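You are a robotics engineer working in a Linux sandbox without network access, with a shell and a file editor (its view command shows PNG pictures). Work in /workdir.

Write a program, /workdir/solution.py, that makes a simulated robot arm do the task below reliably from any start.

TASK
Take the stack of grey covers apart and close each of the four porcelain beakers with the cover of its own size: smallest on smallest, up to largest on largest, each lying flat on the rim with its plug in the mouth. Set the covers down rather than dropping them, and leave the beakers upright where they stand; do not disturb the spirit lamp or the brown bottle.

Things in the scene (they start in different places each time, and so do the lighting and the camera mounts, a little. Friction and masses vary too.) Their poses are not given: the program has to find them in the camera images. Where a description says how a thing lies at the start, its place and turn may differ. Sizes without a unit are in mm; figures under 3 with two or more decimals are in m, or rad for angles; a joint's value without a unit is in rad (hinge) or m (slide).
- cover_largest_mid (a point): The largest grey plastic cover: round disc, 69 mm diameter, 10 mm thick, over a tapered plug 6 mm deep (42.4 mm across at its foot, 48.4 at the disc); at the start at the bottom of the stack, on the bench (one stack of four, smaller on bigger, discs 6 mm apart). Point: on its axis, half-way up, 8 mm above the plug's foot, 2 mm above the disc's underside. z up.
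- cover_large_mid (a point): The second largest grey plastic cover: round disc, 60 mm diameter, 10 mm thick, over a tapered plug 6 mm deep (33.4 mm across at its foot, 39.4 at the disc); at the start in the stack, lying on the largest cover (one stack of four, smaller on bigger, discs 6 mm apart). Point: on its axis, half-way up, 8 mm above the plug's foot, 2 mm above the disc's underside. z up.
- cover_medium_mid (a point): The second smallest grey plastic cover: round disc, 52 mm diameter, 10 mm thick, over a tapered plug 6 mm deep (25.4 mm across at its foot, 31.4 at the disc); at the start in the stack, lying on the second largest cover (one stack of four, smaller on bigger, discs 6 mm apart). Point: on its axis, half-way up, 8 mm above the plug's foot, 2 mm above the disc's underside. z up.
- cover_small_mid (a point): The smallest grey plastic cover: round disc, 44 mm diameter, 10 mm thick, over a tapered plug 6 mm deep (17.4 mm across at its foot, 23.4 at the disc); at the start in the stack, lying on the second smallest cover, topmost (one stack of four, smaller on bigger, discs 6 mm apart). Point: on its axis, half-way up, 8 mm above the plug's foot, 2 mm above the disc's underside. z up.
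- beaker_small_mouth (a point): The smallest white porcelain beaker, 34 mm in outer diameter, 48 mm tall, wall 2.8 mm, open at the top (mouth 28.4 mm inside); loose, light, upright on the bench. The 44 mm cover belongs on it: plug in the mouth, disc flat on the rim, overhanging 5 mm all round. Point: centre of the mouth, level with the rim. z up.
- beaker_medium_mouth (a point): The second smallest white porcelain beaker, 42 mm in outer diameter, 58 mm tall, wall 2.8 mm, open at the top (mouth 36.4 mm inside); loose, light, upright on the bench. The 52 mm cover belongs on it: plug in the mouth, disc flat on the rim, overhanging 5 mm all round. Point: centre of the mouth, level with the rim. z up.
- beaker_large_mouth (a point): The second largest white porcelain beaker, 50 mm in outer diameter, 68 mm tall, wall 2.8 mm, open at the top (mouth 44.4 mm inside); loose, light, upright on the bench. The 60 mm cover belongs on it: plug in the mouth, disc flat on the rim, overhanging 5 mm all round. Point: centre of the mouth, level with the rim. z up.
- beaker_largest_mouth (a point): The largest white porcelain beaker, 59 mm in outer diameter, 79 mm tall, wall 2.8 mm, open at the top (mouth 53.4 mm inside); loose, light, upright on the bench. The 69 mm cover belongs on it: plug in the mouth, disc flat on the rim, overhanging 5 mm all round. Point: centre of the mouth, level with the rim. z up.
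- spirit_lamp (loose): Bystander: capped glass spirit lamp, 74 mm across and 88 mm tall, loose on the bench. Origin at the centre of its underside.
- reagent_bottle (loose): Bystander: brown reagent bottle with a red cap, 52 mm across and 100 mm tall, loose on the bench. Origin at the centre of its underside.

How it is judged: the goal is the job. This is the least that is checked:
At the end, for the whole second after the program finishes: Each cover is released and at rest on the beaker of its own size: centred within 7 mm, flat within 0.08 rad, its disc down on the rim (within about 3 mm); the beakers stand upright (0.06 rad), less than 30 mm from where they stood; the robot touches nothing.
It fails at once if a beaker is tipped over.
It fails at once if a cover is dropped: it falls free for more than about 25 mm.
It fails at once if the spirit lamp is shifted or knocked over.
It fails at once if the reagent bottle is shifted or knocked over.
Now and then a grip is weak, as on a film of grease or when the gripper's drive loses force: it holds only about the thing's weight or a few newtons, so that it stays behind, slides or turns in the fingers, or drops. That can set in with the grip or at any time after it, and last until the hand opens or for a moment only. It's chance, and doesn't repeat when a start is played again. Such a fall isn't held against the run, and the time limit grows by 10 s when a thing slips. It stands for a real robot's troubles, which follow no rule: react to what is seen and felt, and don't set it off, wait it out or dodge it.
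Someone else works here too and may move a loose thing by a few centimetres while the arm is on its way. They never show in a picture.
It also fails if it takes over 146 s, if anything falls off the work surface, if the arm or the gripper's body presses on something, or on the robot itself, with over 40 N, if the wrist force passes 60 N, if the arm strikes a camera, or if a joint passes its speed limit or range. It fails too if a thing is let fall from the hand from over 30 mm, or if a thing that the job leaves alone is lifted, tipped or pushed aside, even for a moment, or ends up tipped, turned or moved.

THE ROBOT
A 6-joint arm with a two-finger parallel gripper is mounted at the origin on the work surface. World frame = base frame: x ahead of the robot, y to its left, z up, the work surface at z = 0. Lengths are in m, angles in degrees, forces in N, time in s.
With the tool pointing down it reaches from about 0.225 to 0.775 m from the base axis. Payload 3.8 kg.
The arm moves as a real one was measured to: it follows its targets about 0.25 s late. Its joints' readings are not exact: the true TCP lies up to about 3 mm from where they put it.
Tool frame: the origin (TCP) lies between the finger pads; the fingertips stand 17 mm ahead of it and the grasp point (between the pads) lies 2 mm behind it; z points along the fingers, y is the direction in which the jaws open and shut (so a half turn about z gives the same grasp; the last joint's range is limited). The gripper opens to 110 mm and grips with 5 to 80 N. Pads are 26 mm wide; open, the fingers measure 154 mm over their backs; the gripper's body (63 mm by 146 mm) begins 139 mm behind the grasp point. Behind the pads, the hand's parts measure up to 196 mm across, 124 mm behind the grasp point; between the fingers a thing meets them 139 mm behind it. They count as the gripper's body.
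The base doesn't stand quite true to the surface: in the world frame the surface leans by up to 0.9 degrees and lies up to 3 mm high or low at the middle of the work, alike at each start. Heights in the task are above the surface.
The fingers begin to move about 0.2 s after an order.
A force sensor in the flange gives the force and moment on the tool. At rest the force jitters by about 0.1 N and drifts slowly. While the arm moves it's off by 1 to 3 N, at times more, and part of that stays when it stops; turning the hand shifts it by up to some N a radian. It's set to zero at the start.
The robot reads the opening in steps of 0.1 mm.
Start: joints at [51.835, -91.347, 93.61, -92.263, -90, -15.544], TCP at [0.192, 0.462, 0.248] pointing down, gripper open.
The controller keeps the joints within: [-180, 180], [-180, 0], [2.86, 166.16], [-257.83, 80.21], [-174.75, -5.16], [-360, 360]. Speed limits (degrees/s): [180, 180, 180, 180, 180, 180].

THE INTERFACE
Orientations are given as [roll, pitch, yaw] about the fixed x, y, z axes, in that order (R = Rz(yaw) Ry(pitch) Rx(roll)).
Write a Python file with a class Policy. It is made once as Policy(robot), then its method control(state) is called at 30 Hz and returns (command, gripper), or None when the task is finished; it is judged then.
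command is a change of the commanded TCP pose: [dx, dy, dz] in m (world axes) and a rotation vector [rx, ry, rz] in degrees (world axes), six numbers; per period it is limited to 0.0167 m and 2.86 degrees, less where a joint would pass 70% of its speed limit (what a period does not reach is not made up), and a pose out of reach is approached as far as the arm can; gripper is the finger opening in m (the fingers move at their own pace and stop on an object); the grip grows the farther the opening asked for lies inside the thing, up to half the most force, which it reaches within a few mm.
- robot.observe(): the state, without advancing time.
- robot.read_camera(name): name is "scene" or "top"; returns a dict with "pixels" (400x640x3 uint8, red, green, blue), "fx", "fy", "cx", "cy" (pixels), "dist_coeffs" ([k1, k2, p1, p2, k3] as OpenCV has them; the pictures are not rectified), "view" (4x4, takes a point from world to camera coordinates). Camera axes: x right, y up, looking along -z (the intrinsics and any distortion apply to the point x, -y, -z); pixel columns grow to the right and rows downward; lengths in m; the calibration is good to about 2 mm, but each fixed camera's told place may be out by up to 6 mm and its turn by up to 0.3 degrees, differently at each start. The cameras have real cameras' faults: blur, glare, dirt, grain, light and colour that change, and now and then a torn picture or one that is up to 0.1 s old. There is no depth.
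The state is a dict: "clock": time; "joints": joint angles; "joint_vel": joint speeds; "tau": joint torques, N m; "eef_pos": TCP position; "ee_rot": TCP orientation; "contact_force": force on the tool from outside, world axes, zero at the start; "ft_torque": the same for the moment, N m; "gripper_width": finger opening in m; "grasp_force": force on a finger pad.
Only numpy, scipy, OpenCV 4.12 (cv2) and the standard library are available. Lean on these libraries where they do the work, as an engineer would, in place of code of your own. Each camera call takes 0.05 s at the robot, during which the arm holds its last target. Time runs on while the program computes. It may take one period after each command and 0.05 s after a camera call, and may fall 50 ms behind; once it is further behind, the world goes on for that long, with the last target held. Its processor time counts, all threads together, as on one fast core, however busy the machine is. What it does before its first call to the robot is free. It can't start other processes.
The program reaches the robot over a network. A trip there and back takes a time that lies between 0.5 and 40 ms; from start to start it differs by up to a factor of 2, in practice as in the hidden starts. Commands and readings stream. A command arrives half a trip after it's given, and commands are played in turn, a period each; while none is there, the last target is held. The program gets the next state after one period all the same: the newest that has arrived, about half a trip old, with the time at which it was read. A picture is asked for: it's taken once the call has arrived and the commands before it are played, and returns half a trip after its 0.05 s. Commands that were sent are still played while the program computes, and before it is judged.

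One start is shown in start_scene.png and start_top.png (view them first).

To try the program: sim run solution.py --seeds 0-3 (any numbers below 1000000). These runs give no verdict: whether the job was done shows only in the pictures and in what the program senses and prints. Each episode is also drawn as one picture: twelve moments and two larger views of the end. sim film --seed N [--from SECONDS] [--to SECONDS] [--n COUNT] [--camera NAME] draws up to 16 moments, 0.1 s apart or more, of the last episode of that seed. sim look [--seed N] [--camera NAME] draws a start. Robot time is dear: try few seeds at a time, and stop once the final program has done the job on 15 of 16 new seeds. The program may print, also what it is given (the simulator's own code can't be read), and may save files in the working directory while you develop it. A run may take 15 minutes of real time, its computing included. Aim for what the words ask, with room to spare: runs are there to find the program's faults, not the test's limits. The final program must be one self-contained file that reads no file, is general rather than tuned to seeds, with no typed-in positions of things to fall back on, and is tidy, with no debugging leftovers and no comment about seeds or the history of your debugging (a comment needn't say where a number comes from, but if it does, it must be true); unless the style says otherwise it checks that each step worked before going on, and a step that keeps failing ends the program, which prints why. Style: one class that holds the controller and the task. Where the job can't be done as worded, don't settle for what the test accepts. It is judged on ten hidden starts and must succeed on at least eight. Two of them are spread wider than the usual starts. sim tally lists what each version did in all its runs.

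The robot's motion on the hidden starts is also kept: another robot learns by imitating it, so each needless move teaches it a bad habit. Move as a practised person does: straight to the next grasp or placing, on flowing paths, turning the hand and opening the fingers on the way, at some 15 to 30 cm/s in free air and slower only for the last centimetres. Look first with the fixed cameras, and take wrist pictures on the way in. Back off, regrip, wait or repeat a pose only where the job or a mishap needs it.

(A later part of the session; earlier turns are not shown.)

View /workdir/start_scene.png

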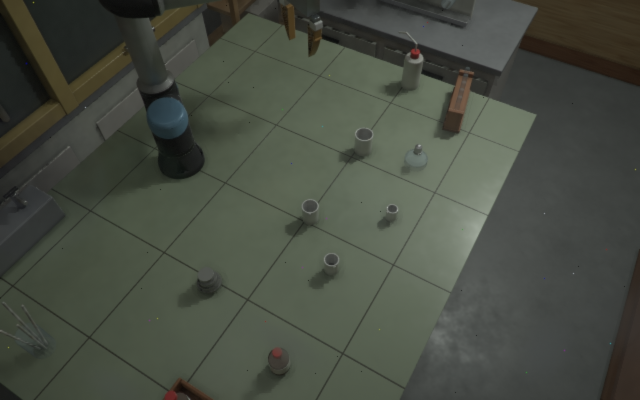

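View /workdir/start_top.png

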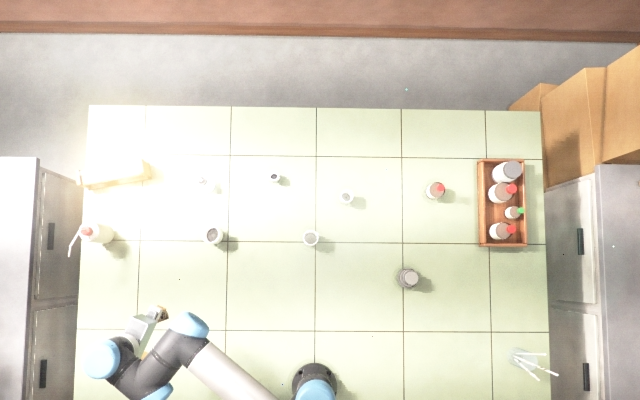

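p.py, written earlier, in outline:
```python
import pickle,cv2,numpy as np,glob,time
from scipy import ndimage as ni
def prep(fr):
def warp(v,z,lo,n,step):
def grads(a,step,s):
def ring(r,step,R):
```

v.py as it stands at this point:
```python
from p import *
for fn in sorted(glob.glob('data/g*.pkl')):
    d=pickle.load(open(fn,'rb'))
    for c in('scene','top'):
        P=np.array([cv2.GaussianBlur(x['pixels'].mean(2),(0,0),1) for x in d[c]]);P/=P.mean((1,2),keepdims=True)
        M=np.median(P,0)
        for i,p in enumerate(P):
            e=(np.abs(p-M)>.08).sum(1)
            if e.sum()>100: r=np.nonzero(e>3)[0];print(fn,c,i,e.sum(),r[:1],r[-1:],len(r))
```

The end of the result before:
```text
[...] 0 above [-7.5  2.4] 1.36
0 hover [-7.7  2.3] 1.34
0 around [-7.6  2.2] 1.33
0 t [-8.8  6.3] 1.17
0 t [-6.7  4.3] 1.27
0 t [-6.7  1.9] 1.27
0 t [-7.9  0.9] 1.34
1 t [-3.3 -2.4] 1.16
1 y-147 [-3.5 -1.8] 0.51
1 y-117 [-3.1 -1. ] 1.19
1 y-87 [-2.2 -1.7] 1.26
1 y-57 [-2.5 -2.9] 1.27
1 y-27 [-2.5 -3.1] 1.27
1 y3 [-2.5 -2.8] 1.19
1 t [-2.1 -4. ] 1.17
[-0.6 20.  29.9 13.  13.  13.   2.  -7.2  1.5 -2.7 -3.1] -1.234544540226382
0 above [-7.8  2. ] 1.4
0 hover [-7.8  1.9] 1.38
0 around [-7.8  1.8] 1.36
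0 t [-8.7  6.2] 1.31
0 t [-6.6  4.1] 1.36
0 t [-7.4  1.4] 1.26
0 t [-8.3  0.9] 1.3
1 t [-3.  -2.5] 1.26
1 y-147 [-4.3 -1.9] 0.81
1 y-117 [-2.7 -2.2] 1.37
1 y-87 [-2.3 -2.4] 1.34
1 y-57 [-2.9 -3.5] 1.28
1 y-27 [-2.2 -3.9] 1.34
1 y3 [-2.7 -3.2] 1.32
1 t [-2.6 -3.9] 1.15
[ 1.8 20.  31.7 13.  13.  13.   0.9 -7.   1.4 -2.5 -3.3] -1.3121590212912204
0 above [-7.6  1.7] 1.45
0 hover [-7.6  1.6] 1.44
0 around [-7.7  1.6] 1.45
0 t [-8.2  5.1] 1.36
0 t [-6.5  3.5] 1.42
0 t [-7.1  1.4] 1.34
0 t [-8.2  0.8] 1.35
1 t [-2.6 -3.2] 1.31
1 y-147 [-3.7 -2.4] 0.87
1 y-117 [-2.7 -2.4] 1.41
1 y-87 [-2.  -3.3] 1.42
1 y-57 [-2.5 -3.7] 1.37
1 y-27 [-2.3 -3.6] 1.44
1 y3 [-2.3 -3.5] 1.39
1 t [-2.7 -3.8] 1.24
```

```bash
cd /workdir; cat > v.py <<'E'
from p import *
T=[]
for fn,c in(('g02','scene'),('g180672','top'),('g223823','scene'),('g570470','top')):
    d=pickle.load(open('data/%s.pkl'%fn,'rb'));T.append(np.hstack([x['pixels'] for x in d[c][:3]]))
cv2.imwrite('pics/z.png',np.vstack(T)[...,::-1])
E
python3 v.py
```

View /workdir/pics/z.png

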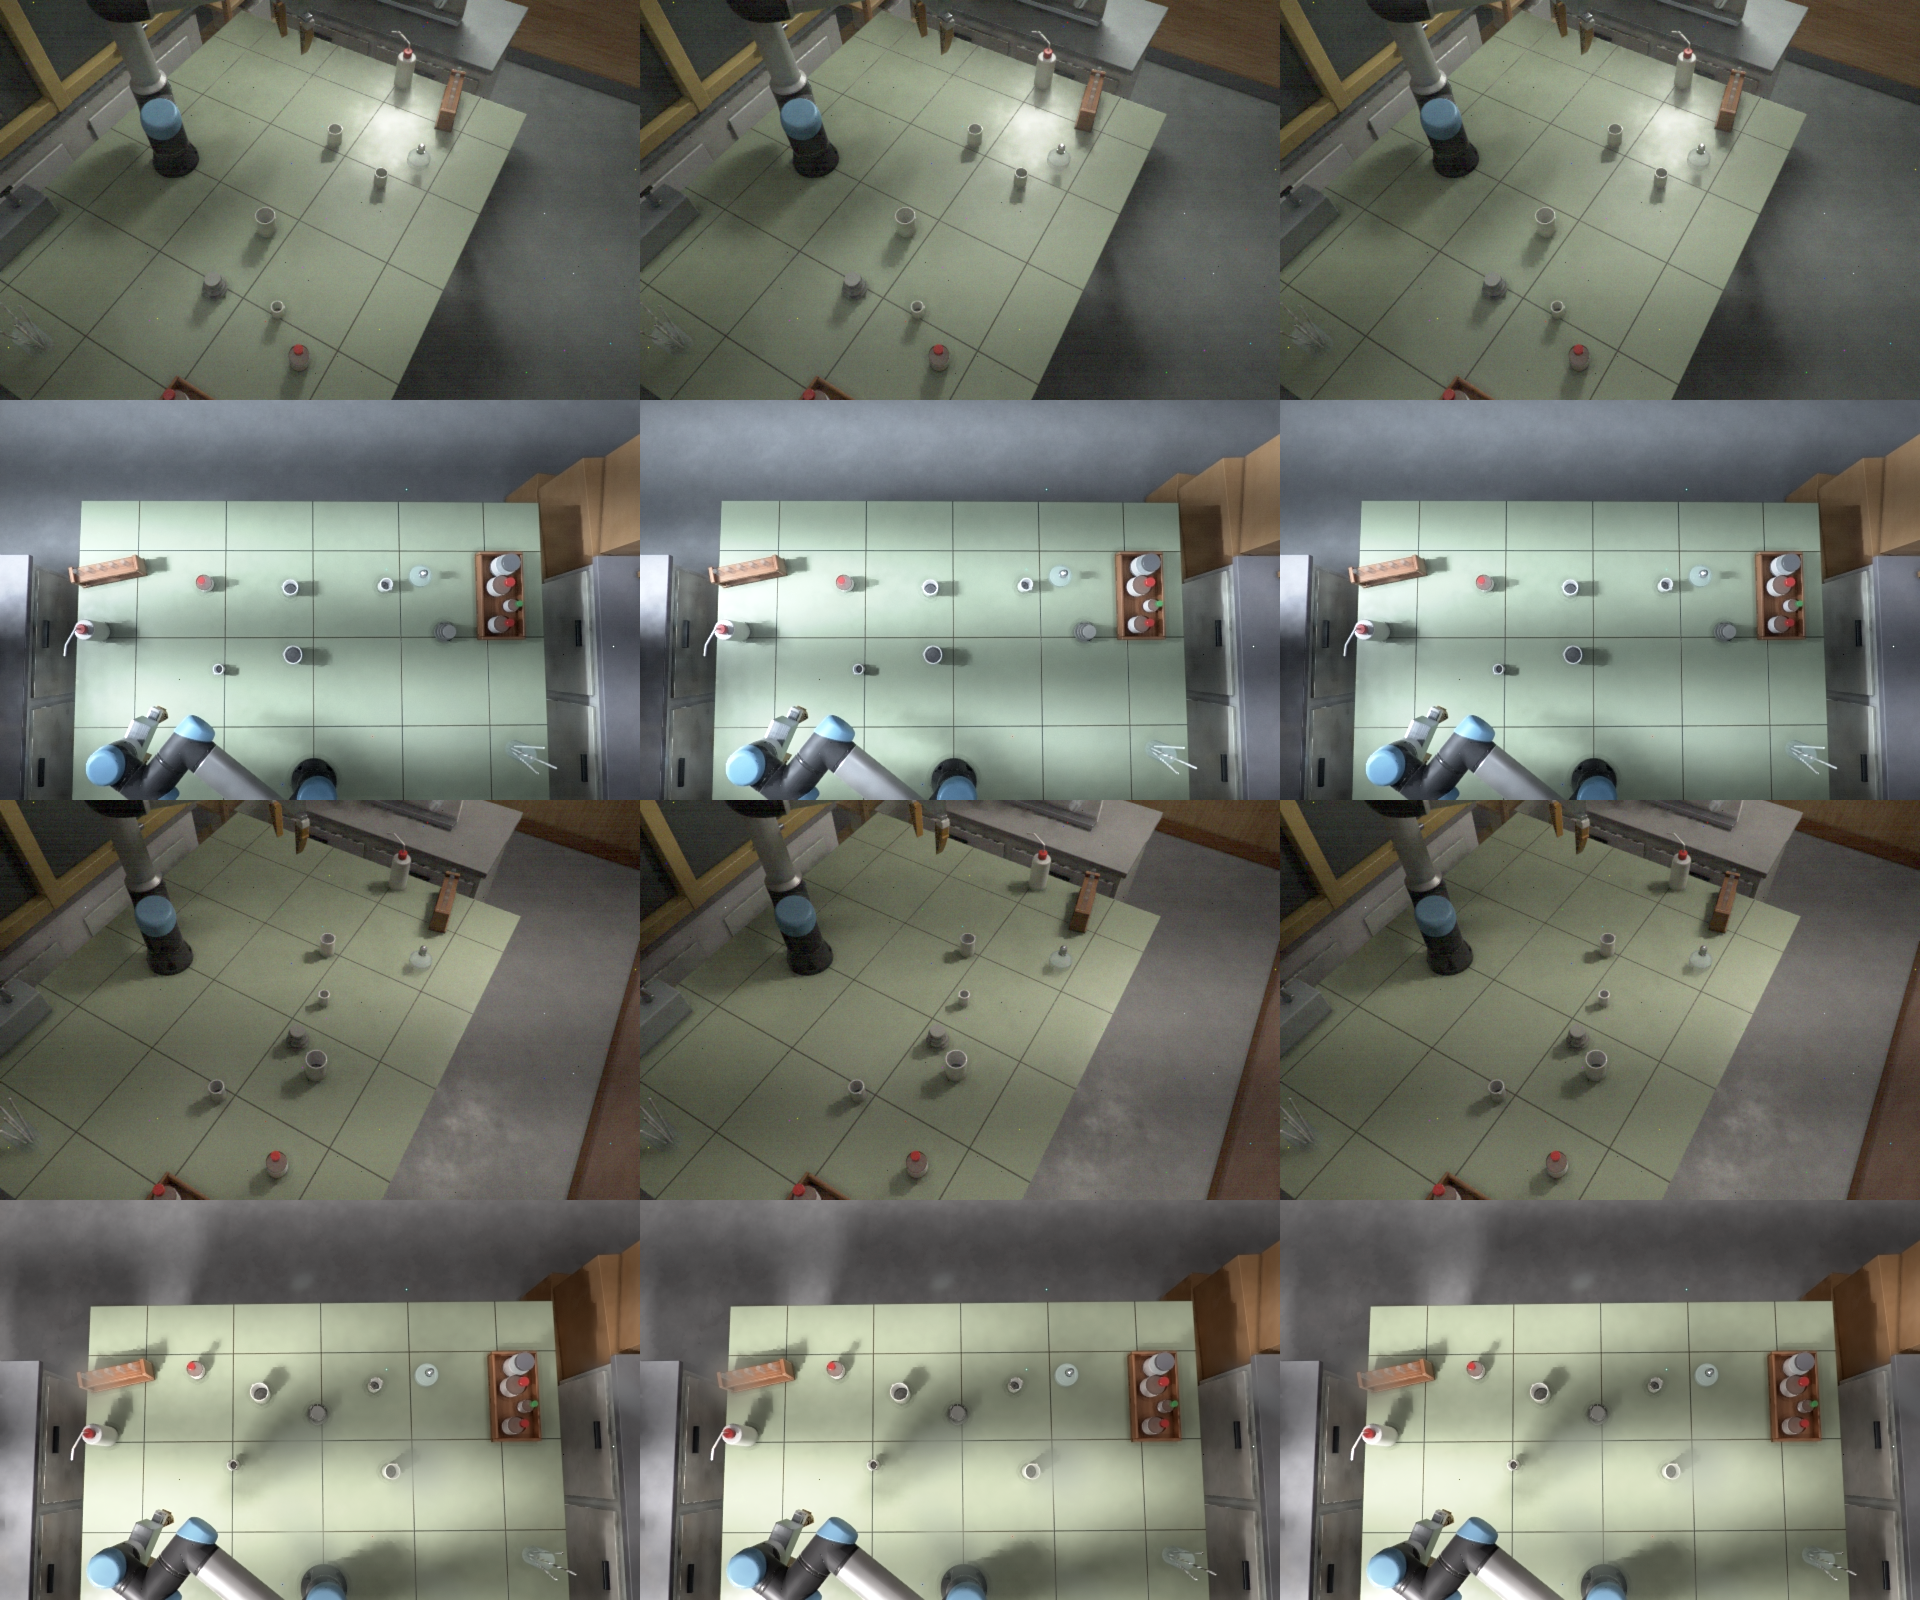

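```bash
cd /workdir; cat > solution.py <<'E'
"""Unstack four covers and close each beaker with the cover of its size.

Things are found by matching their outlines in pictures that are warped onto a
level plane, where level circles stay circles. Their places are kept as the scene
camera sees them. That camera also sees the fingers, which gives its error against
the arm right where the hand works. Heights and contact are checked by force.

Everything is worked out in the bench's frame. The hand's place is the point midway
between the fingertips. Lengths are in m, angles in rad.
"""
from types import SimpleNamespace

import cv2
import numpy as np
from scipy import ndimage
from scipy.spatial.transform import Rotation

cv2.setNumThreads(1)

DT = 1 / 30
UP = np.array([0.0, 0.0, 1.0])

# The bench's plane in the arm's readings, measured by touching it with the fingertips.
BENCH_NORMAL = np.array([0.0064, 0.0143, 1.0])
BENCH_ORIGIN = np.array([0.0, 0.0, 0.0032])

SIZES = ("small", "medium", "large", "largest")
BEAKER_RADII = (0.017, 0.021, 0.025, 0.0295)
BEAKER_HEIGHTS = (0.048, 0.058, 0.068, 0.079)
COVER_RADII = (0.022, 0.026, 0.030, 0.0345)
WALL, DISC, PLUG = 0.0028, 0.010, 0.006
COVER = DISC + PLUG

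TIP = 0.017                 # fingertips ahead of the TCP
PAD = 0.013                 # half a pad's width
PICK_GAP, RELEASE_GAP, SQUEEZE = 0.012, 0.008, 0.004    # per finger

REACH = (0.225, 0.775)
CARRY = 0.13                # fingertip height that clears everything loose
CORNER = 0.04
SPEED, ACCEL, TURN_RATE = 0.28, 1.0, 1.2
ATTEMPTS = 4

# Outlines are matched in three mixes of red, green and blue; each has a gradient
# (per mm, in units of the bench's colour) below which it counts as noise.
BRIGHT, GREEN, ORANGE = range(3)
MIXES = np.float32([[1 / 3, 1 / 3, 1 / 3], [-0.5, 1, -0.5], [0.8, -0.7, -0.7]])
NOISE = (0.012, 0.004, 0.010)
SEEN = {"beaker": 0.6, "cover": 0.55, "bottle": 0.6, "lamp": 0.45, "fingers": 0.8}


class Policy:
    def __init__(self, robot):
        self.robot = robot
        self.bench = Rotation.align_vectors([BENCH_NORMAL], [UP])[0]
        self.beakers = [self.thing("beaker", *spec) for spec in zip(SIZES, BEAKER_RADII, BEAKER_HEIGHTS)]
        self.covers = [self.thing("cover", size, radius, COVER * (len(SIZES) - i))
                       for i, (size, radius) in enumerate(zip(SIZES, COVER_RADII))]
        for upper, lower in zip(self.covers, self.covers[1:]):
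            upper.on = lower
        self.bottle = self.thing("bottle", "brown", 0.026, 0.100)
        self.lamp = self.thing("lamp", "spirit", 0.037, 0.088)
        self.things = self.beakers + self.covers + [self.bottle, self.lamp]
        self.held = None
        self.in_hand = np.zeros(2)      # the held cover's centre less the hand's place
        self.top_shift = np.zeros(2)    # scene camera's reading less the top camera's
        self.sightings = []             # (hand's place, scene camera's error there)
        self.eye = None                 # the scene camera's place
        self.steps = None

    @staticmethod
    def thing(kind, size, radius, top):
        return SimpleNamespace(kind=kind, name=f"{size} {kind}", radius=radius, top=top, xy=None, on=None)

    # ------------------------------------------------------------------ controller

    def control(self, state):
        self.sense(state)
        if self.steps is None:
            self.target, self.yaw = self.hand.copy(), self.hand_yaw
            self.opening = state["gripper_width"]
            self.sent = np.array(state["eef_pos"]), Rotation.from_euler("xyz", state["ee_rot"], degrees=True)
            self.steps = self.task()
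        try:
            next(self.steps)
        except StopIteration:
            return None
        except RuntimeError as reason:
            print(f"Giving up: {reason}.")
            return None
        position = self.bench.apply(self.target + TIP * UP) + BENCH_ORIGIN
        attitude = self.bench * Rotation.from_euler("xyz", [np.pi, 0, self.yaw])
        shift = self.limit(position - self.sent[0], 0.015)
        turn = self.limit((attitude * self.sent[1].inv()).as_rotvec(), 0.045)
        self.sent = self.sent[0] + shift, Rotation.from_rotvec(turn) * self.sent[1]
        return [*shift, *np.degrees(turn)], self.opening

    def sense(self, state):
        self.state = state
        self.hand = self.bench.apply(state["eef_pos"] - BENCH_ORIGIN, inverse=True) - TIP * UP
        self.hand_yaw = np.radians(state["ee_rot"][2])
        self.force = np.array(state["contact_force"])

    @staticmethod
    def limit(vector, length):
        return vector * min(1.0, length / max(np.linalg.norm(vector), 1e-12))

    @staticmethod
    def axes(yaw):
        """Level unit vectors along the pads and along the jaws' travel."""
        return np.array([np.cos(yaw), np.sin(yaw)]), np.array([-np.sin(yaw), np.cos(yaw)])

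    def slipped(self):
        """Whether the fingers have closed past the cover that they should be holding."""
        return (self.held is not None and self.state["grasp_force"] < 1.0
                and self.state["gripper_width"] < 2 * self.held.radius - 0.005)

    # ------------------------------------------------------------------------ task

    def task(self):
        self.survey()
        for cover, beaker in zip(self.covers, self.beakers):
            for _ in range(ATTEMPTS):
                if not ((yield from self.pick(cover)) and (yield from self.place(cover, beaker))):
                    yield from self.recover(cover, beaker)
                if cover.on is beaker and self.seated(cover, beaker):
                    break
            else:
                raise RuntimeError(f"the {cover.name} is not on its beaker after {ATTEMPTS} tries")
        yield from self.move_to(self.target + 0.06 * UP, SPEED)
        yield from self.settle()
        print("All four beakers are closed.")

    @staticmethod
    def seated(cover, beaker):
        return np.linalg.norm(cover.xy - beaker.xy) < 0.0045 and abs(cover.top - beaker.top - DISC) < 0.003

    def pick(self, cover):
        """Grip the cover by its disc, the fingertips level with the disc's underside."""
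        self.opening = 2 * (cover.radius + PICK_GAP)
        grip_height = cover.top - DISC
        if not (yield from self.approach(cover, grip_height, cover.top + 0.022)):
            return False
        if not (yield from self.descend(np.r_[self.aim(cover), grip_height], 0.08)):
            print(f"The fingers met something on the way to the {cover.name}.")
            return False
        for _ in range(2):
            yield from self.set_fingers(2 * (cover.radius - SQUEEZE))
            if not -0.0065 < self.state["gripper_width"] - 2 * cover.radius < 0.002:
                break
            if self.state["grasp_force"] > 10:
                self.sight_hand(self.picture("scene"))
                along = self.axes(self.yaw)[0]
                self.in_hand = along * np.clip(along @ (self.aim(cover) - self.hand[:2]), -PAD, PAD)
                self.held = cover
                return True
            print(f"The grip on the {cover.name} is weak.")
            yield from self.set_fingers(2 * (cover.radius + RELEASE_GAP))
        print(f"The fingers did not get hold of the {cover.name}.")
        return False

    def place(self, cover, beaker):
        """Lower the held cover until it is felt on the rim, let go, and see that it stays."""
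        for attempt in range(ATTEMPTS):
            if not (yield from self.approach(beaker, beaker.top, beaker.top + 0.042)):
                return False
            touch = yield from self.seat(self.aim(beaker), beaker.top)
            if self.slipped():
                return False
            # A cover that has slid down in the fingers touches early every time.
            if touch is not None and (touch < beaker.top + 0.0025 or attempt > 0):
                break
            print(f"The {cover.name} did not meet the rim where expected.")
        else:
            raise RuntimeError(f"the rim of the {beaker.name} cannot be felt")
        yield from self.set_fingers(2 * (cover.radius + RELEASE_GAP))
        self.held = None
        cover.xy, cover.top, cover.on = beaker.xy.copy(), beaker.top + DISC, beaker
        return self.track(self.picture("scene"), cover, 0.012) and self.seated(cover, beaker)

    def approach(self, thing, work_height, height):
        """Come to `height` right above the thing, with a fresh sight of it from there."""
        def goal():
            return np.r_[self.aim(thing), height], self.choose_yaw(thing, work_height)

        for attempt in range(ATTEMPTS):
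            if not (yield from self.travel(goal, lambda: self.glance(thing))):
                return False
            nearest = min(np.linalg.norm(place - self.target[:2]) for place, _ in self.sightings)
            calibrate = self.held is not None or nearest > 0.06
            if calibrate:
                yield from self.settle()
            if self.slipped():
                return False
            view = self.picture("scene")
            if calibrate:
                self.sight_hand(view)
            if self.track(view, thing) or self.track(self.picture("scene"), thing):
                if np.linalg.norm(self.aim(thing) - self.target[:2]) < 0.009:
                    return True
                print(f"The {thing.name} is not where it was.")
            elif self.held is None:
                print(f"The {thing.name} is out of sight.")
                return False
            else:
                print(f"The {thing.name} is out of sight.")
                if not (yield from self.stand_aside(thing.xy, 0.35 + 0.25 * attempt)):
                    return False
                self.refind_beakers(self.both_pictures())
        raise RuntimeError(f"the hand cannot be lined up with the {thing.name}")

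    def recover(self, cover, beaker):
        """After a slip or a miss, let go and find out where the cover lies."""
        if self.held is not None:
            print(f"The {cover.name} slipped from the fingers.")
        self.held = None
        self.opening = 2 * (cover.radius + PICK_GAP)
        last_seen = self.hand[:2].copy()
        if np.linalg.norm(last_seen - cover.xy) < 0.03 and cover.on is not beaker:
            yield from self.move_to(np.r_[self.target[:2], max(self.target[2], cover.top + 0.03)], SPEED)
            yield from self.settle()
            if self.track(self.picture("scene"), cover, 0.006, margin=0.15):
                return
        for angle in (0.6, 1.1):
            yield from self.stand_aside(last_seen, angle)
            views = self.both_pictures()
            self.refind_beakers(views)
            if self.search_cover(views, cover):
                return
        raise RuntimeError(f"the {cover.name} cannot be found")

    def stand_aside(self, xy, angle):
        """Swing to the left of a place, which leaves it open to both cameras."""
        bearing = np.arctan2(xy[1], xy[0]) + angle
        radius = np.clip(np.linalg.norm(xy), 0.35, 0.5)
        goal = np.r_[radius * self.axes(bearing)[0], CARRY + 0.03], self.yaw
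        if not (yield from self.travel(lambda: goal)):
            return False
        yield from self.settle()
        return True

    # -------------------------------------------------------------------- planning

    def camera_error(self, xy):
        places, errors = map(np.array, zip(*self.sightings))
        weights = 1 / (np.sum((places - xy) ** 2, axis=1) + 0.02 ** 2) ** 2
        return weights @ errors / weights.sum()

    def aim(self, thing):
        """The place of the hand that centres it, or the cover in it, over the thing."""
        xy = thing.xy - self.camera_error(thing.xy)
        return xy if self.held is None else xy - self.in_hand

    def neighbours(self, thing):
        """The known things whose tops lie open around the thing."""
        return [other for other in self.things
                if other.xy is not None and other is not thing and other is not self.held
                and not any(upper.on is other and upper is not self.held for upper in self.things)]

    def choose_yaw(self, thing, height):
        """Jaws across the scene camera's line of sight, as far as the neighbours leave room."""
        sight = self.eye[:2] - thing.xy
        turns = np.radians(np.arange(-90, 91, 3))
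        yaws = np.arctan2(sight[1], sight[0]) + turns
        along, across = self.axes(yaws)
        room = np.full(len(yaws), 0.012)
        for other in self.neighbours(thing):
            if other.top > height and other is not thing.on:
                back = self.opening / 2 + RELEASE_GAP * (self.held is not None) + 0.012 + 0.4 * (other.top - height)
                offset = other.xy - thing.xy
                beyond = np.maximum([abs(offset @ along) - PAD, abs(offset @ across) - back], 0)
                room = np.minimum(room, np.hypot(*beyond) - other.radius)
        return yaws[np.argmax(room - 0.004 * turns ** 2)]

    @staticmethod
    def route(start, end):
        """Points of a path up, across and down with round corners, and their distances along it."""
        corners = [start, end]
        if np.linalg.norm(end[:2] - start[:2]) > 0.012:
            height = max(CARRY, end[2], min(start[2] + 0.06, CARRY + 0.015))
            corners[1:1] = [np.r_[p[:2], height] for p in (start, end) if p[2] < height - 0.003]
        points = [start]
        u = np.linspace(0, 1, 12)[:, None]
        for before, corner, after in zip(corners, corners[1:], corners[2:]):
            a, b = (corner + Policy.limit((p - corner) * (1 if p is start or p is end else 0.5), CORNER)
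                    for p in (before, after))
            points.extend((1 - u) ** 2 * a + 2 * u * (1 - u) * corner + u ** 2 * b)
        points = np.array(points + [end])
        return points, np.r_[0, np.cumsum(np.linalg.norm(np.diff(points, axis=0), axis=1))]

    # ---------------------------------------------------------------------- motion

    @staticmethod
    def progress(length, speed, end_speed=0.0):
        """Distances, one a period, of a move that speeds up and slows down evenly."""
        done = v = 0.0
        while done < length:
            braking = np.sqrt(end_speed ** 2 + 1.4 * ACCEL * (length - done))
            v = min(v + ACCEL * DT, speed, braking)
            done = min(done + v * DT, length)
            yield done

    def travel(self, goal, look=None):
        """Go over the things to goal() = (place, yaw), which may change at a look on the way.

        Returns False if the cover slips out.
        """
        end, end_yaw = goal()
        if not REACH[0] - 0.01 < np.linalg.norm(end[:2]) < REACH[1] + 0.02:
            raise RuntimeError("the next place is out of the arm's reach")
        points, distances = self.route(self.target, end)
        level = np.linalg.norm(points[:, :2] - self.target[:2], axis=1)
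        span, start_yaw = level[-1], self.yaw
        wanted, change = np.zeros(4), np.zeros(4)
        calm = self.force
        for done in self.progress(distances[-1], SPEED):
            across = np.interp(done, distances, level)
            if look and span > 0.03 and span - across < 0.03:
                look()
                look = None
                new_end, new_yaw = goal()
                wanted = np.r_[new_end - end, new_yaw - end_yaw]
            change += 0.2 * (wanted - change)
            u = across / span if span > 0.012 else done / distances[-1]
            yaw = start_yaw + (end_yaw - start_yaw) * u * u * (3 - 2 * u) + change[3]
            self.yaw += np.clip(yaw - self.yaw, -TURN_RATE * DT, TURN_RATE * DT)
            self.target = np.array([np.interp(done, distances, c) for c in points.T]) + change[:3]
            yield
            if self.slipped():
                return False
            calm = calm + 0.05 * (self.force - calm)
            if np.linalg.norm(self.force - calm) > 20:
                yield from self.move_to(self.hand + 0.02 * UP, SPEED)
                raise RuntimeError("the hand ran into something")
        end, end_yaw = end + wanted[:3], end_yaw + wanted[3]
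        while np.linalg.norm(end - self.target) > 0.001 or abs(end_yaw - self.yaw) > 0.01:
            self.target = self.target + 0.3 * (end - self.target)
            self.yaw += np.clip(end_yaw - self.yaw, -TURN_RATE * DT, TURN_RATE * DT)
            yield
        return True

    def move_to(self, end, speed, end_speed=0.0, stop=lambda: False):
        """Move straight, the sideways part first. Returns False if stop() cuts it short."""
        start = self.target
        length = np.linalg.norm(end - start)
        for done in self.progress(length, speed, end_speed):
            u = done / length
            self.target = start + (end - start) * np.array([min(1, 2.5 * u), min(1, 2.5 * u), u])
            yield
            if stop():
                return False
        return True

    def settle(self, within=0.0015, stop=lambda: False):
        """Let the arm catch up with its target. Returns False if stop() cuts it short."""
        for _ in range(30):
            if np.linalg.norm(self.hand - self.target) < within and abs(self.hand_yaw - self.yaw) < 0.03:
                return True
            yield
            if stop():
                return False
        # The controller has dropped a part of the commands; count on from where the arm is.
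        self.sent = np.array(self.state["eef_pos"]), Rotation.from_euler("xyz", self.state["ee_rot"], degrees=True)
        return True

    def descend(self, end, speed):
        """Come down to a place that should be free; back off and return False at a touch."""
        free = self.force[2]

        def touched():
            return self.force[2] - free > 7

        if (yield from self.move_to(end, speed, stop=touched)) and (yield from self.settle(0.004, touched)):
            return True
        self.target = self.hand + 0.01 * UP
        yield
        return False

    def seat(self, xy, height):
        """Lower the cover until it is felt. Returns the hand's height then, or None."""
        forces = [self.force[2]] * 4

        def touched(threshold):
            forces.append(self.force[2])
            return forces[-1] - np.median(forces[-15:-3]) > threshold or self.slipped()

        free = ((yield from self.move_to(np.r_[xy, height + 0.016], 0.12, 0.03, lambda: touched(6))))
        for above, speed in ((0.0, 0.025), (-0.006, 0.008)):
            while free and self.target[2] > height + above:
                self.target = self.target - speed * DT * UP
                yield
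                free = not touched(3)
        if free:
            return None
        touch = self.hand[2]
        self.target = np.r_[self.target[:2], touch + 0.003]     # a brief pull brakes the lagging arm
        yield
        yield
        self.target = np.r_[self.target[:2], touch + 0.0003]
        return touch

    def set_fingers(self, opening):
        """Order an opening and wait until the fingers have come to rest."""
        self.opening = opening
        widths = [self.state["gripper_width"]]
        for _ in range(30):
            yield
            widths.append(self.state["gripper_width"])
            if abs(widths[-1] - widths[0]) > 0.002 and np.ptp(widths[-3:]) < 0.001:
                break

    # ------------------------------------------------------------- finding things

    def survey(self):
        """Find every thing with both cameras, and how far the two disagree."""
        scene, top = views = self.both_pictures()
        self.eye = scene.eye
        order = [self.bottle, *self.beakers[::-1], self.covers[0], self.lamp]
        sights = []
        for thing in order:
            thing.xy, score = self.search(views, thing, thing.top, 0.02)
            if score > SEEN[thing.kind]:
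                sights.append((thing, *(self.locate(view, thing, 0.018) for view in views)))
            elif thing.kind in ("beaker", "cover"):
                raise RuntimeError(f"the {thing.name} is not to be seen")
            else:
                thing.xy = None
        pairs = sorted((s for s in sights if s[0].kind in ("beaker", "cover")), key=lambda s: -min(s[1][1], s[2][1]))
        self.top_shift = np.median([a[0] - b[0] for _, a, b in pairs[:3]], axis=0)
        for thing, (scene_xy, scene_score), (top_xy, top_score) in sights:
            use_scene = scene_score > min(top_score, SEEN[thing.kind])
            thing.xy = scene_xy if use_scene else top_xy + self.top_shift
        for cover in self.covers[1:]:
            cover.xy = self.covers[0].xy.copy()
        # Until the fingers are sighted, the truth is taken to lie midway between the cameras.
        self.sightings = [(self.hand[:2].copy(), self.top_shift / 2)]

    def search(self, views, thing, height, slack):
        """The thing's best place in the arm's reach, if the cameras agree on it within `slack`."""
        centre, half, step = np.array([0.48, 0.0]), np.array([0.33, 0.56]), 0.002
        total = 0
        for view in views:
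            scores = self.match(view, self.outline(view, thing, centre, height), height, centre, half, step)
            total = total + ndimage.maximum_filter(scores, int(slack / step / 2) * 2 + 1) / len(views)
        grid = self.grid(centre, total.shape, step)
        total[self.taken(thing, grid, height) | (np.linalg.norm(grid, axis=-1) > REACH[1] + 0.12)] = 0
        best = np.unravel_index(ndimage.gaussian_filter(total, slack / step / 4).argmax(), total.shape)
        return grid[best], total[best]

    def search_cover(self, views, cover):
        """Find a lost cover and its height, which is the one at which both cameras agree."""
        cover.on = None
        rests = [(None, COVER)] + [(other, other.top + COVER) for other in self.neighbours(cover) if other.kind == "cover"]
        rests += [(other, other.top + DISC) for other in self.neighbours(cover) if other.kind == "beaker"]
        found = [(*self.search(views, cover, height, 0.008), height) for height in {h for _, h in rests}]
        cover.xy, score, cover.top = max(found, key=lambda f: f[1])
        if score < SEEN["cover"]:
            return False
        (a, _), (b, _) = (self.locate(view, cover, 0.012) for view in views)
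        slope_a, slope_b = ((view.eye[:2] - a) / (view.eye[2] - cover.top) for view in views)
        rise = (b - a) @ (slope_a - slope_b) / np.sum((slope_a - slope_b) ** 2)
        height = max(cover.top + rise, COVER)
        for other, rest in rests:
            if abs(height - rest) < 0.005 and (other is None or np.linalg.norm(other.xy - a) < other.radius):
                cover.on, height = other, rest
                break
        cover.xy, cover.top = a + slope_a * (height - cover.top), height
        return True

    def refind_beakers(self, views):
        for beaker in self.beakers:
            if not any(cover.on is beaker for cover in self.covers):
                any(self.track(view, beaker, 0.09) for view in views)

    def glance(self, thing):
        """On the way in, see whether the thing and its near neighbours are still in place."""
        view = self.picture("scene")
        self.track(view, thing, margin=0.1)
        for other in self.neighbours(thing):
            if other.kind == "beaker" and np.linalg.norm(other.xy - thing.xy) < 0.16:
                self.track(view, other, margin=0.2)

    def track(self, view, thing, reach=0.06, margin=0.0):
        """Update the thing's place if it is clearly seen near its last one."""
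        xy, score = self.locate(view, thing, reach, self.hand_shapes())
        if score < SEEN[thing.kind] + margin:
            return False
        moved, thing.xy = xy - thing.xy, xy
        if thing.kind == "cover":
            while thing.on is not None and thing.on.kind == "cover":
                thing = thing.on
                thing.xy = thing.xy + moved
        return True

    def locate(self, view, thing, reach, hidden=()):
        outline = self.outline(view, thing, thing.xy, thing.top)
        scores = self.match(view, outline, thing.top, thing.xy, (reach, reach), 0.001, hidden)
        grid = self.grid(thing.xy, scores.shape, 0.001)
        scores[self.taken(thing, grid, thing.top)] = 0
        return self.peak(scores, grid)

    def taken(self, thing, grid, height):
        """Where in the grid the thing's top cannot be, because another thing is there."""
        taken = np.zeros(grid.shape[:2], bool)
        for other in self.neighbours(thing):
            if thing.kind != "cover" or height < other.top + 0.005:
                distance = np.hypot(grid[..., 0] - other.xy[0], grid[..., 1] - other.xy[1])
                taken |= distance < thing.radius + other.radius - 0.018
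        return taken

    def sight_hand(self, view):
        """Measure the scene camera's error from where it shows the fingers of the resting hand."""
        centre = self.hand[:2] + self.camera_error(self.hand[:2])
        parts = []
        for finger in self.finger_shapes(self.hand, 0.07):
            corners = self.flatten(view, finger, self.hand[2]) - self.hand[:2]
            hull = cv2.convexHull(np.float32(corners * 1000), returnPoints=False)[:, 0]
            for i, j in zip(hull, np.roll(hull, -1)):
                if min(finger[i, 2], finger[j, 2]) < self.hand[2] + 0.01:     # not the cut at the top
                    edge = corners[j] - corners[i]
                    length = np.linalg.norm(edge)
                    points = corners[i] + np.arange(0.5, length * 1000)[:, None] * edge / (length * 1000)
                    parts.append((points, np.tile([-edge[1], edge[0]], (len(points), 1)) / length))
        points, normals = map(np.vstack, zip(*parts))
        scores = self.match(view, [(ORANGE, points, normals / len(points))], self.hand[2], centre, (0.016, 0.016), 0.001)
        xy, score = self.peak(scores, self.grid(centre, scores.shape, 0.001))
        if score > SEEN["fingers"]:
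            self.sightings.append((self.hand[:2].copy(), xy - self.hand[:2]))

    # ---------------------------------------------------------------------- shapes

    @staticmethod
    def circle(count):
        angles = np.arange(count) * 2 * np.pi / count
        return np.c_[np.cos(angles), np.sin(angles)]

    def outline(self, view, thing, xy, height):
        """The thing's edges in the plane of its top: (mix, points, weighted gradients there)."""
        out = self.circle(180)
        share, r = out / len(out), thing.radius
        slope = (view.eye[:2] - xy) / (view.eye[2] - height)
        if thing.kind == "beaker":      # a bright ridge, with the green bench outside
            ridge = r - WALL / 2
            return [(BRIGHT, out * (ridge - 0.0025), 0.45 * share), (BRIGHT, out * (ridge + 0.0025), -0.45 * share),
                    (GREEN, out * r, 0.2 * share)]
        if thing.kind == "cover":       # grey on green, brighter than its side that faces the camera
            facing = np.clip(0.5 + 1.5 * out @ slope / np.linalg.norm(slope), 0, 1)[:, None]
            facing = facing if np.linalg.norm(slope) > 0.15 else np.full_like(facing, 0.5)
            return [(BRIGHT, out * r, -0.8 * facing * share), (GREEN, out * r, (1 - 0.8 * facing) * share)]
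        if thing.kind == "bottle":      # the red cap
            return [(GREEN, out * 0.012, share)]
        body = out * r + slope * (height - 0.02)    # the lamp's glass is greyer than the bench and bluish
        return [(GREEN, body, 0.6 * share), (BRIGHT, body, -0.3 * share), (GREEN, out * 0.011 + slope * 0.01, 0.3 * share)]

    def finger_shapes(self, hand, length):
        """Corners of the two wedge-shaped fingers, from their tips up to `length`."""
        along, across = self.axes(self.hand_yaw)
        inside = self.state["gripper_width"] / 2 + 0.001
        return [np.array([hand + np.r_[along * x + across * side * (inside + y), z]
                          for z in (0, length) for y in (0, 0.002 + 0.425 * z) for x in (-PAD, PAD)])
                for side in (-1, 1)]

    def hand_shapes(self):
        """Convex bodies of the hand and its load, placed where the scene camera would see them."""
        hand = self.hand + np.r_[self.camera_error(self.hand[:2]), 0]
        along, across = self.axes(self.hand_yaw)
        shapes = self.finger_shapes(hand, 0.11)
        shapes.append(np.array([hand + np.r_[along * x + across * y, z]
                                for x in (-0.034, 0.034) for y in (-0.08, 0.08) for z in (0.15, 0.25)]))
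        rings = [[(0.055, 0.25), (0.055, 0.45)]]
        if self.held is not None:
            r = self.held.radius
            rings.append([(r + 0.001, DISC), (r + 0.001, 0), (r - 0.012, -PLUG)])
        for profile in rings:
            shapes.append(hand + np.vstack([np.c_[self.circle(24) * r, np.full(24, z)] for r, z in profile]))
        return shapes

    # -------------------------------------------------------------------- pictures

    def picture(self, name, count=1):
        frames = [self.robot.read_camera(name) for _ in range(count)]
        self.sense(self.robot.observe())
        frame = frames[0]
        to_world = np.eye(4)
        to_world[:3, :3], to_world[:3, 3] = self.bench.as_matrix(), BENCH_ORIGIN
        if name == "top":
            to_world[:2, 3] -= self.top_shift
        pose = np.diag([1, -1, -1, 1]) @ frame["view"] @ to_world
        return SimpleNamespace(
            pixels=sum(np.float32(f["pixels"]) for f in frames) / count,
            matrix=np.array([[frame["fx"], 0, frame["cx"]], [0, frame["fy"], frame["cy"]], [0, 0, 1]]),
            distortion=np.array(frame["dist_coeffs"], float), pose=pose[:3], eye=np.linalg.inv(pose)[:3, 3])

    def both_pictures(self):
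        return self.picture("scene", 2), self.picture("top", 2)

    @staticmethod
    def flatten(view, points, height):
        """Where the camera's rays through the points cross the level plane at `height`."""
        rays = points - view.eye
        return view.eye[:2] + rays[:, :2] * (height - view.eye[2]) / rays[:, 2:]

    @staticmethod
    def grid(centre, shape, step):
        rows, columns = (np.arange(n) - n // 2 for n in shape)
        return centre + step * np.dstack(np.meshgrid(columns, rows))

    @staticmethod
    def peak(scores, grid):
        """The place of the highest score, between grid points, and that score."""
        row, column = np.unravel_index(scores.argmax(), scores.shape)
        near = np.s_[max(row - 2, 0):row + 3, max(column - 2, 0):column + 3]
        weights = np.maximum(scores[near] - 0.9 * scores[row, column], 1e-9)
        return np.tensordot(weights, grid[near], 2) / weights.sum(), scores[row, column]

    def match(self, view, outline, height, centre, half, step, hidden=()):
        """Score an outline at each grid point within `half` of `centre`: about 1 for a clear fit.

        The score is the mean agreement of the outline with the picture's gradients, these
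        scaled to the local contrast. Parts behind the `hidden` bodies are left out.
        """
        border = int(max(abs(points).max() for _, points, _ in outline) / step) + 4
        cells = np.round(np.array(half) / step).astype(int) + border
        low = centre - cells * step
        plane = view.pose @ np.array([[step, 0, low[0]], [0, step, low[1]], [0, 0, height], [0, 0, 1]])
        maps = cv2.initUndistortRectifyMap(view.matrix, view.distortion, np.linalg.inv(plane), np.eye(3),
                                           tuple(2 * cells + 1), cv2.CV_32FC1)
        image = cv2.remap(view.pixels, *maps, cv2.INTER_CUBIC, borderMode=cv2.BORDER_REPLICATE)
        colour = np.median(image[::8, ::8], axis=(0, 1)) + 1
        visible = np.ones(image.shape[:2], np.float32)
        for body in hidden:
            corners = np.int32(np.round((self.flatten(view, body, height) - low) / step))
            cv2.fillConvexPoly(visible, cv2.convexHull(corners), 0)
        visible = cv2.erode(visible, np.ones((3, 3)))

        def correlate(layer, points, weights):
            kernel = np.zeros((2 * border + 1,) * 2, np.float32)
            np.add.at(kernel, tuple(np.round(points / step).astype(int).T[::-1] + border), weights)
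            return cv2.matchTemplate(layer, kernel, cv2.TM_CCORR)

        scores = 0
        for mix in {mix for mix, _, _ in outline}:
            points, weights = map(np.vstack, zip(*(part[1:] for part in outline if part[0] == mix)))
            layer = cv2.GaussianBlur(image @ (MIXES[mix] / colour), (0, 0), (0.0015 if mix == GREEN else 0.0008) / step)
            dx, dy = (cv2.Sobel(layer, -1, *order, scale=1 / (8000 * step)) * visible for order in ((1, 0), (0, 1)))
            contrast = np.sqrt(cv2.GaussianBlur(dx * dx + dy * dy, (0, 0), 0.004 / step) + NOISE[mix] ** 2)
            scores = scores + correlate(dx / contrast, points, weights[:, 0]) + correlate(dy / contrast, points, weights[:, 1])
        if len(hidden):
            points, weights = map(np.vstack, zip(*(part[1:] for part in outline)))
            weights = np.linalg.norm(weights, axis=1)
            scores /= np.maximum(correlate(visible, points, weights / weights.sum()), 0.55)
        return scores
E
cat > off.py <<'E'
import pickle,glob,time,numpy as np,cv2,solution as S
class R:
    def __init__(s,d): s.d=d;s.i=0
    def observe(s): return s.d['st']
    def read_camera(s,n): s.i+=1; return s.d[n][s.i%2]
class P(S.Policy):
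    def search(s,v,t,h,sl):
        r=super().search(v,t,h,sl);old=t.xy;t.xy=r[0];a,b=[s.locate(x,t,.018) for x in v]
        d=S.Policy.thing('x','x',t.radius,1);d.xy=r[0];s.things.append(d);r2=super().search(v,t,h,sl);s.things.pop()
        s.o.append('%.2f %.2f|%.2f (%3d %3d)'%(a[1],b[1],r2[1],*((a[0]-b[0])*1e3).round()));return r
T=[]
for fn in sorted(glob.glob('data/g*.pkl')):
    d=pickle.load(open(fn,'rb'));p=P(R(d));p.o=[];t=time.time()
    try:p.survey()
    except RuntimeError as e:print(e)
    print(fn[5:-4].ljust(8),' '.join(p.o),'%.2f'%(time.time()-t))
    v=p.picture('top');im=d['top'][0]['pixels'][...,::-1].copy()
    for t in p.things:
        if t.xy is not None:
            u=v.matrix@v.pose@np.r_[t.xy,t.top,1];cv2.circle(im,tuple((u[:2]/u[2]).round().astype(int)),int(t.radius*330)+4,(255,0,0) if t.kind!='lamp' else (0,0,255))
    T.append(im[130:300,150:500])
cv2.imwrite('pics/z.png',np.vstack([np.hstack(T[i:i+4]) for i in range(0,28,4)]))
E
python3 off.py
```

View /workdir/pics/z.png

```text
g00      1.46 1.17|0.55 (  1   4) 1.44 1.28|0.42 ( -1   3) 1.50 1.24|0.44 (  0   3) 1.27 1.27|0.59 ( -1   2) 1.35 1.37|0.37 (  0   3) 1.18 1.21|1.13 (  2  -2) 0.45 0.36|0.35 ( -9  -8) 0.67
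g01      1.21 1.22|0.63 (  7  -9) 1.30 1.38|0.44 (  7 -10) 1.30 1.37|0.39 (  7 -11) 1.30 1.45|0.58 (  7 -10) 1.26 1.42|0.41 (  7 -10) 1.24 1.15|1.20 (  7  -9) 0.69 0.81|0.36 (  0   0) 0.67
g02      1.49 1.18|0.67 ( -8   0) 1.36 1.24|0.36 (-12   4) 1.06 1.16|0.34 (-13   8) 0.99 1.25|0.66 (-11   6) 1.40 1.16|0.37 (-10   2) 1.27 1.20|0.85 (-11   2) 0.38 0.25|0.34 ( -2  -3) 0.67
g03      1.44 1.22|0.59 ( -8   3) 1.53 1.27|0.39 ( -8   6) 1.46 1.39|0.39 ( -9   7) 1.50 1.32|0.48 ( -9   6) 1.41 1.41|0.78 ( -9   6) 1.37 1.21|1.09 ( -6   2) 0.13 0.50|0.35 ( 26 -15) 0.68
g04      1.32 1.20|0.82 ( -3   7) 1.21 1.42|0.40 ( -5   6) 1.32 1.47|0.43 ( -3   5) 1.43 1.35|0.60 (  0   4) 1.37 1.43|0.43 ( -4   4) 1.32 1.25|1.16 (  3   0) 0.66 0.72|0.41 ( -3   1) 0.70
g05      1.24 1.20|0.73 ( -3  -3) 1.48 1.34|0.38 (  0  -3) 1.22 1.36|0.41 ( -4  -3) 1.46 1.34|0.61 ( -1  -4) 1.42 1.35|0.40 ( -1  -4) 1.26 1.30|1.13 (  2  -8) 0.72 0.80|0.38 ( -7   4) 0.67
g06      1.49 1.18|0.66 ( -4   2) 1.47 1.19|0.37 ( -5   5) 1.44 1.30|0.37 ( -3   5) 1.16 1.34|0.56 ( -2   6) 1.12 1.32|0.40 ( -2   7) 1.14 1.24|1.03 ( -3   6) 0.21 0.53|0.25 (-23  -7) 0.69
g07      1.27 1.20|0.69 (  2   6) 1.33 1.34|0.39 (  2   6) 1.17 1.31|0.41 (  3   5) 1.16 1.34|0.48 (  2   5) 1.31 1.25|0.41 (  2   5) 1.11 1.26|1.00 (  5   2) 0.77 0.82|0.35 (  1   5) 0.70
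g104371  1.11 1.20|0.65 (  9  -9) 1.26 1.39|0.42 (  9  -5) 1.47 1.28|0.39 (  9  -3) 1.22 1.40|0.60 (  9  -7) 1.53 1.20|0.42 ( 10  -3) 1.19 1.17|1.15 (  9  -4) 0.76 0.87|0.37 (  1   4) 0.74
g158985  1.47 1.16|0.58 (  7   3) 1.53 1.15|0.37 (  6   3) 1.22 1.14|0.39 (  4   7) 1.50 1.25|0.60 (  6   5) 1.46 1.26|0.36 (  4   6) 1.41 1.09|1.14 (  9   1) 0.42 0.48|0.31 ( 10  12) 0.70
g180672  1.31 1.19|0.72 (  7   1) 1.43 1.50|0.32 (  7   2) 1.43 1.27|0.46 (  6   2) 1.52 1.22|0.60 (  5   3) 1.22 1.40|0.44 (  8   2) 1.39 1.12|1.09 (  7  -1) 0.80 0.75|0.37 (  3   7) 0.69
g223823  1.45 1.18|0.78 (  0   1) 1.50 1.36|0.42 ( -1   2) 1.30 1.37|0.45 ( -1   5) 1.44 1.27|0.59 ( -1   2) 1.33 1.45|0.36 ( -1   4) 1.24 1.16|1.13 (  2  -2) 0.25 0.60|0.37 (  0   2) 0.71
g267720  1.30 1.23|0.70 ( -2   7) 1.54 1.23|0.39 (  0   7) 1.52 1.30|0.36 (  0   6) 1.30 1.45|0.52 ( -1   8) 1.25 1.37|0.39 ( -2   8) 1.21 1.38|1.13 (  2   4) 0.77 0.81|0.42 ( -4   8) 0.67
g312648  1.49 1.19|0.79 (-10  -7) 1.37 1.39|0.37 (-11  -2) 1.42 1.36|0.43 (-11  -4) 1.27 1.41|0.57 (-11  -1) 1.50 1.24|0.41 (-12  -5) 1.19 1.27|1.13 ( -8  -6) 0.28 0.67|0.36 (-13   0) 0.65
g326559  1.45 1.18|0.78 (  7  -9) 1.38 1.22|0.36 (  6 -10) 1.37 1.23|0.41 (  5 -11) 1.48 1.28|0.63 (  5  -8) 1.21 1.31|0.56 (  6 -11) 1.26 1.14|1.15 (  6  -8) 0.64 0.59|0.25 (  0 -12) 0.69
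g357758  1.49 1.17|0.72 (  0   7) 1.48 1.24|0.41 (  0   7) 1.45 1.09|0.36 (  1   8) 1.48 1.26|0.60 (  1   7) 1.16 1.38|0.41 (  0   7) 1.37 1.30|1.10 (  4   3) 0.27 0.87|0.34 (  0   4) 0.67
g391201  1.27 1.19|0.57 ( -8   0) 1.25 1.43|0.44 ( -7  -1) 1.11 1.40|0.42 ( -8   0) 1.46 1.27|0.59 ( -7  -4) 1.12 1.41|0.38 ( -8  -2) 1.30 1.19|1.10 ( -4  -7) 0.52 0.70|0.32 (-14   0) 0.67
g394082  1.46 1.17|0.79 ( 11   1) 1.44 1.39|0.37 (  6   3) 1.53 1.33|0.38 (  8   3) 1.26 1.40|0.65 (  3   3) 1.38 1.45|0.37 (  6   3) 1.32 1.24|1.17 (  9   2) 0.53 0.66|0.32 ( -2   5) 0.66
g431427  1.46 1.16|0.63 (  7  -4) 1.32 0.70|0.38 (  8   0) 1.39 0.93|0.41 (  6  -1) 1.49 1.02|0.51 (  6  -1) 1.48 1.03|0.38 (  6  -2) 1.34 0.97|1.00 (  8  -5) 0.60 0.37|0.25 (  3   1) 0.67
g486322  1.32 1.20|0.70 ( 10  -5) 1.41 1.25|0.37 (  5  -4) 1.39 1.38|0.35 (  8  -5) 0.89 1.29|0.66 (  9  -3) 1.42 1.41|0.42 (  6  -5) 1.30 1.09|0.83 (  5  -4) 0.70 0.78|0.28 ( -4   0) 0.66
g489562  1.48 1.19|0.79 (  2  -4) 1.47 1.41|0.38 (  2  -2) 1.36 1.39|0.42 (  3  -2) 1.46 1.38|0.57 (  2  -2) 1.22 1.43|0.37 (  4   0) 1.31 1.25|1.10 (  5  -6) 0.47 0.42|0.39 ( -9 -11) 0.65
g494788  1.26 1.19|0.75 ( -5  -4) 1.45 1.44|0.38 ( -6  -4) 1.52 1.41|0.42 ( -6  -3) 1.48 1.43|0.56 ( -5  -3) 1.45 1.27|0.41 ( -6  -2) 1.35 1.29|1.11 ( -2  -7) 0.67 0.63|0.41 (-12   5) 0.68
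g523127  1.20 1.21|0.61 (  5 -16) 1.53 1.28|0.39 (  4 -11) 1.36 1.44|0.36 (  5 -13) 1.52 1.36|0.49 (  4 -12) 1.45 1.36|0.44 (  5 -12) 1.37 1.40|1.12 (  7 -16) 0.72 0.93|0.36 ( -3  -1) 0.68
g524184  1.30 1.22|0.64 (-11   8) 1.48 0.82|0.36 (-10   5) 1.38 0.59|0.41 (-12   7) 1.47 0.90|0.59 (-10   4) 1.19 0.58|0.37 (-11   7) 1.40 1.03|1.03 ( -7   0) 0.79 0.61|0.31 (-15   6) 0.68
g525664  1.48 1.20|0.66 ( 12  -8) 1.39 1.30|0.33 ( 10  -7) 1.27 1.33|0.46 ( 10  -6) 1.48 1.24|0.64 ( 11  -7) 1.05 1.21|0.41 (  9  -7) 1.23 1.18|1.20 ( 10  -7) 0.37 0.74|0.29 (  6  -4) 0.67
g557284  1.48 1.17|0.56 (  2  -3) 1.50 1.01|0.39 (  1  -3) 1.48 1.03|0.36 (  1  -3) 1.48 1.10|0.47 (  2  -3) 1.40 1.26|0.36 (  1  -3) 1.37 1.19|0.94 (  4  -7) 0.42 0.21|0.27 (-17 -16) 0.70
g570470  1.29 1.20|0.58 ( -4   3) 1.34 1.38|0.37 ( -5   5) 1.43 1.26|0.43 ( -4   5) 1.25 0.82|0.51 ( -4   6) 0.59 0.98|0.34 ( -5   6) 1.24 0.97|0.90 (  4  -3) 0.86 0.97|0.40 ( -7   8) 0.69
g587642  1.28 1.19|0.74 (  7  11) 1.29 1.34|0.35 (  7  10) 1.50 1.33|0.43 (  7  10) 1.41 1.28|0.63 (  8  11) 1.17 1.28|0.46 (  7  11) 1.23 1.16|1.09 (  7  11) 0.71 0.72|0.31 (  1  12) 0.70
```

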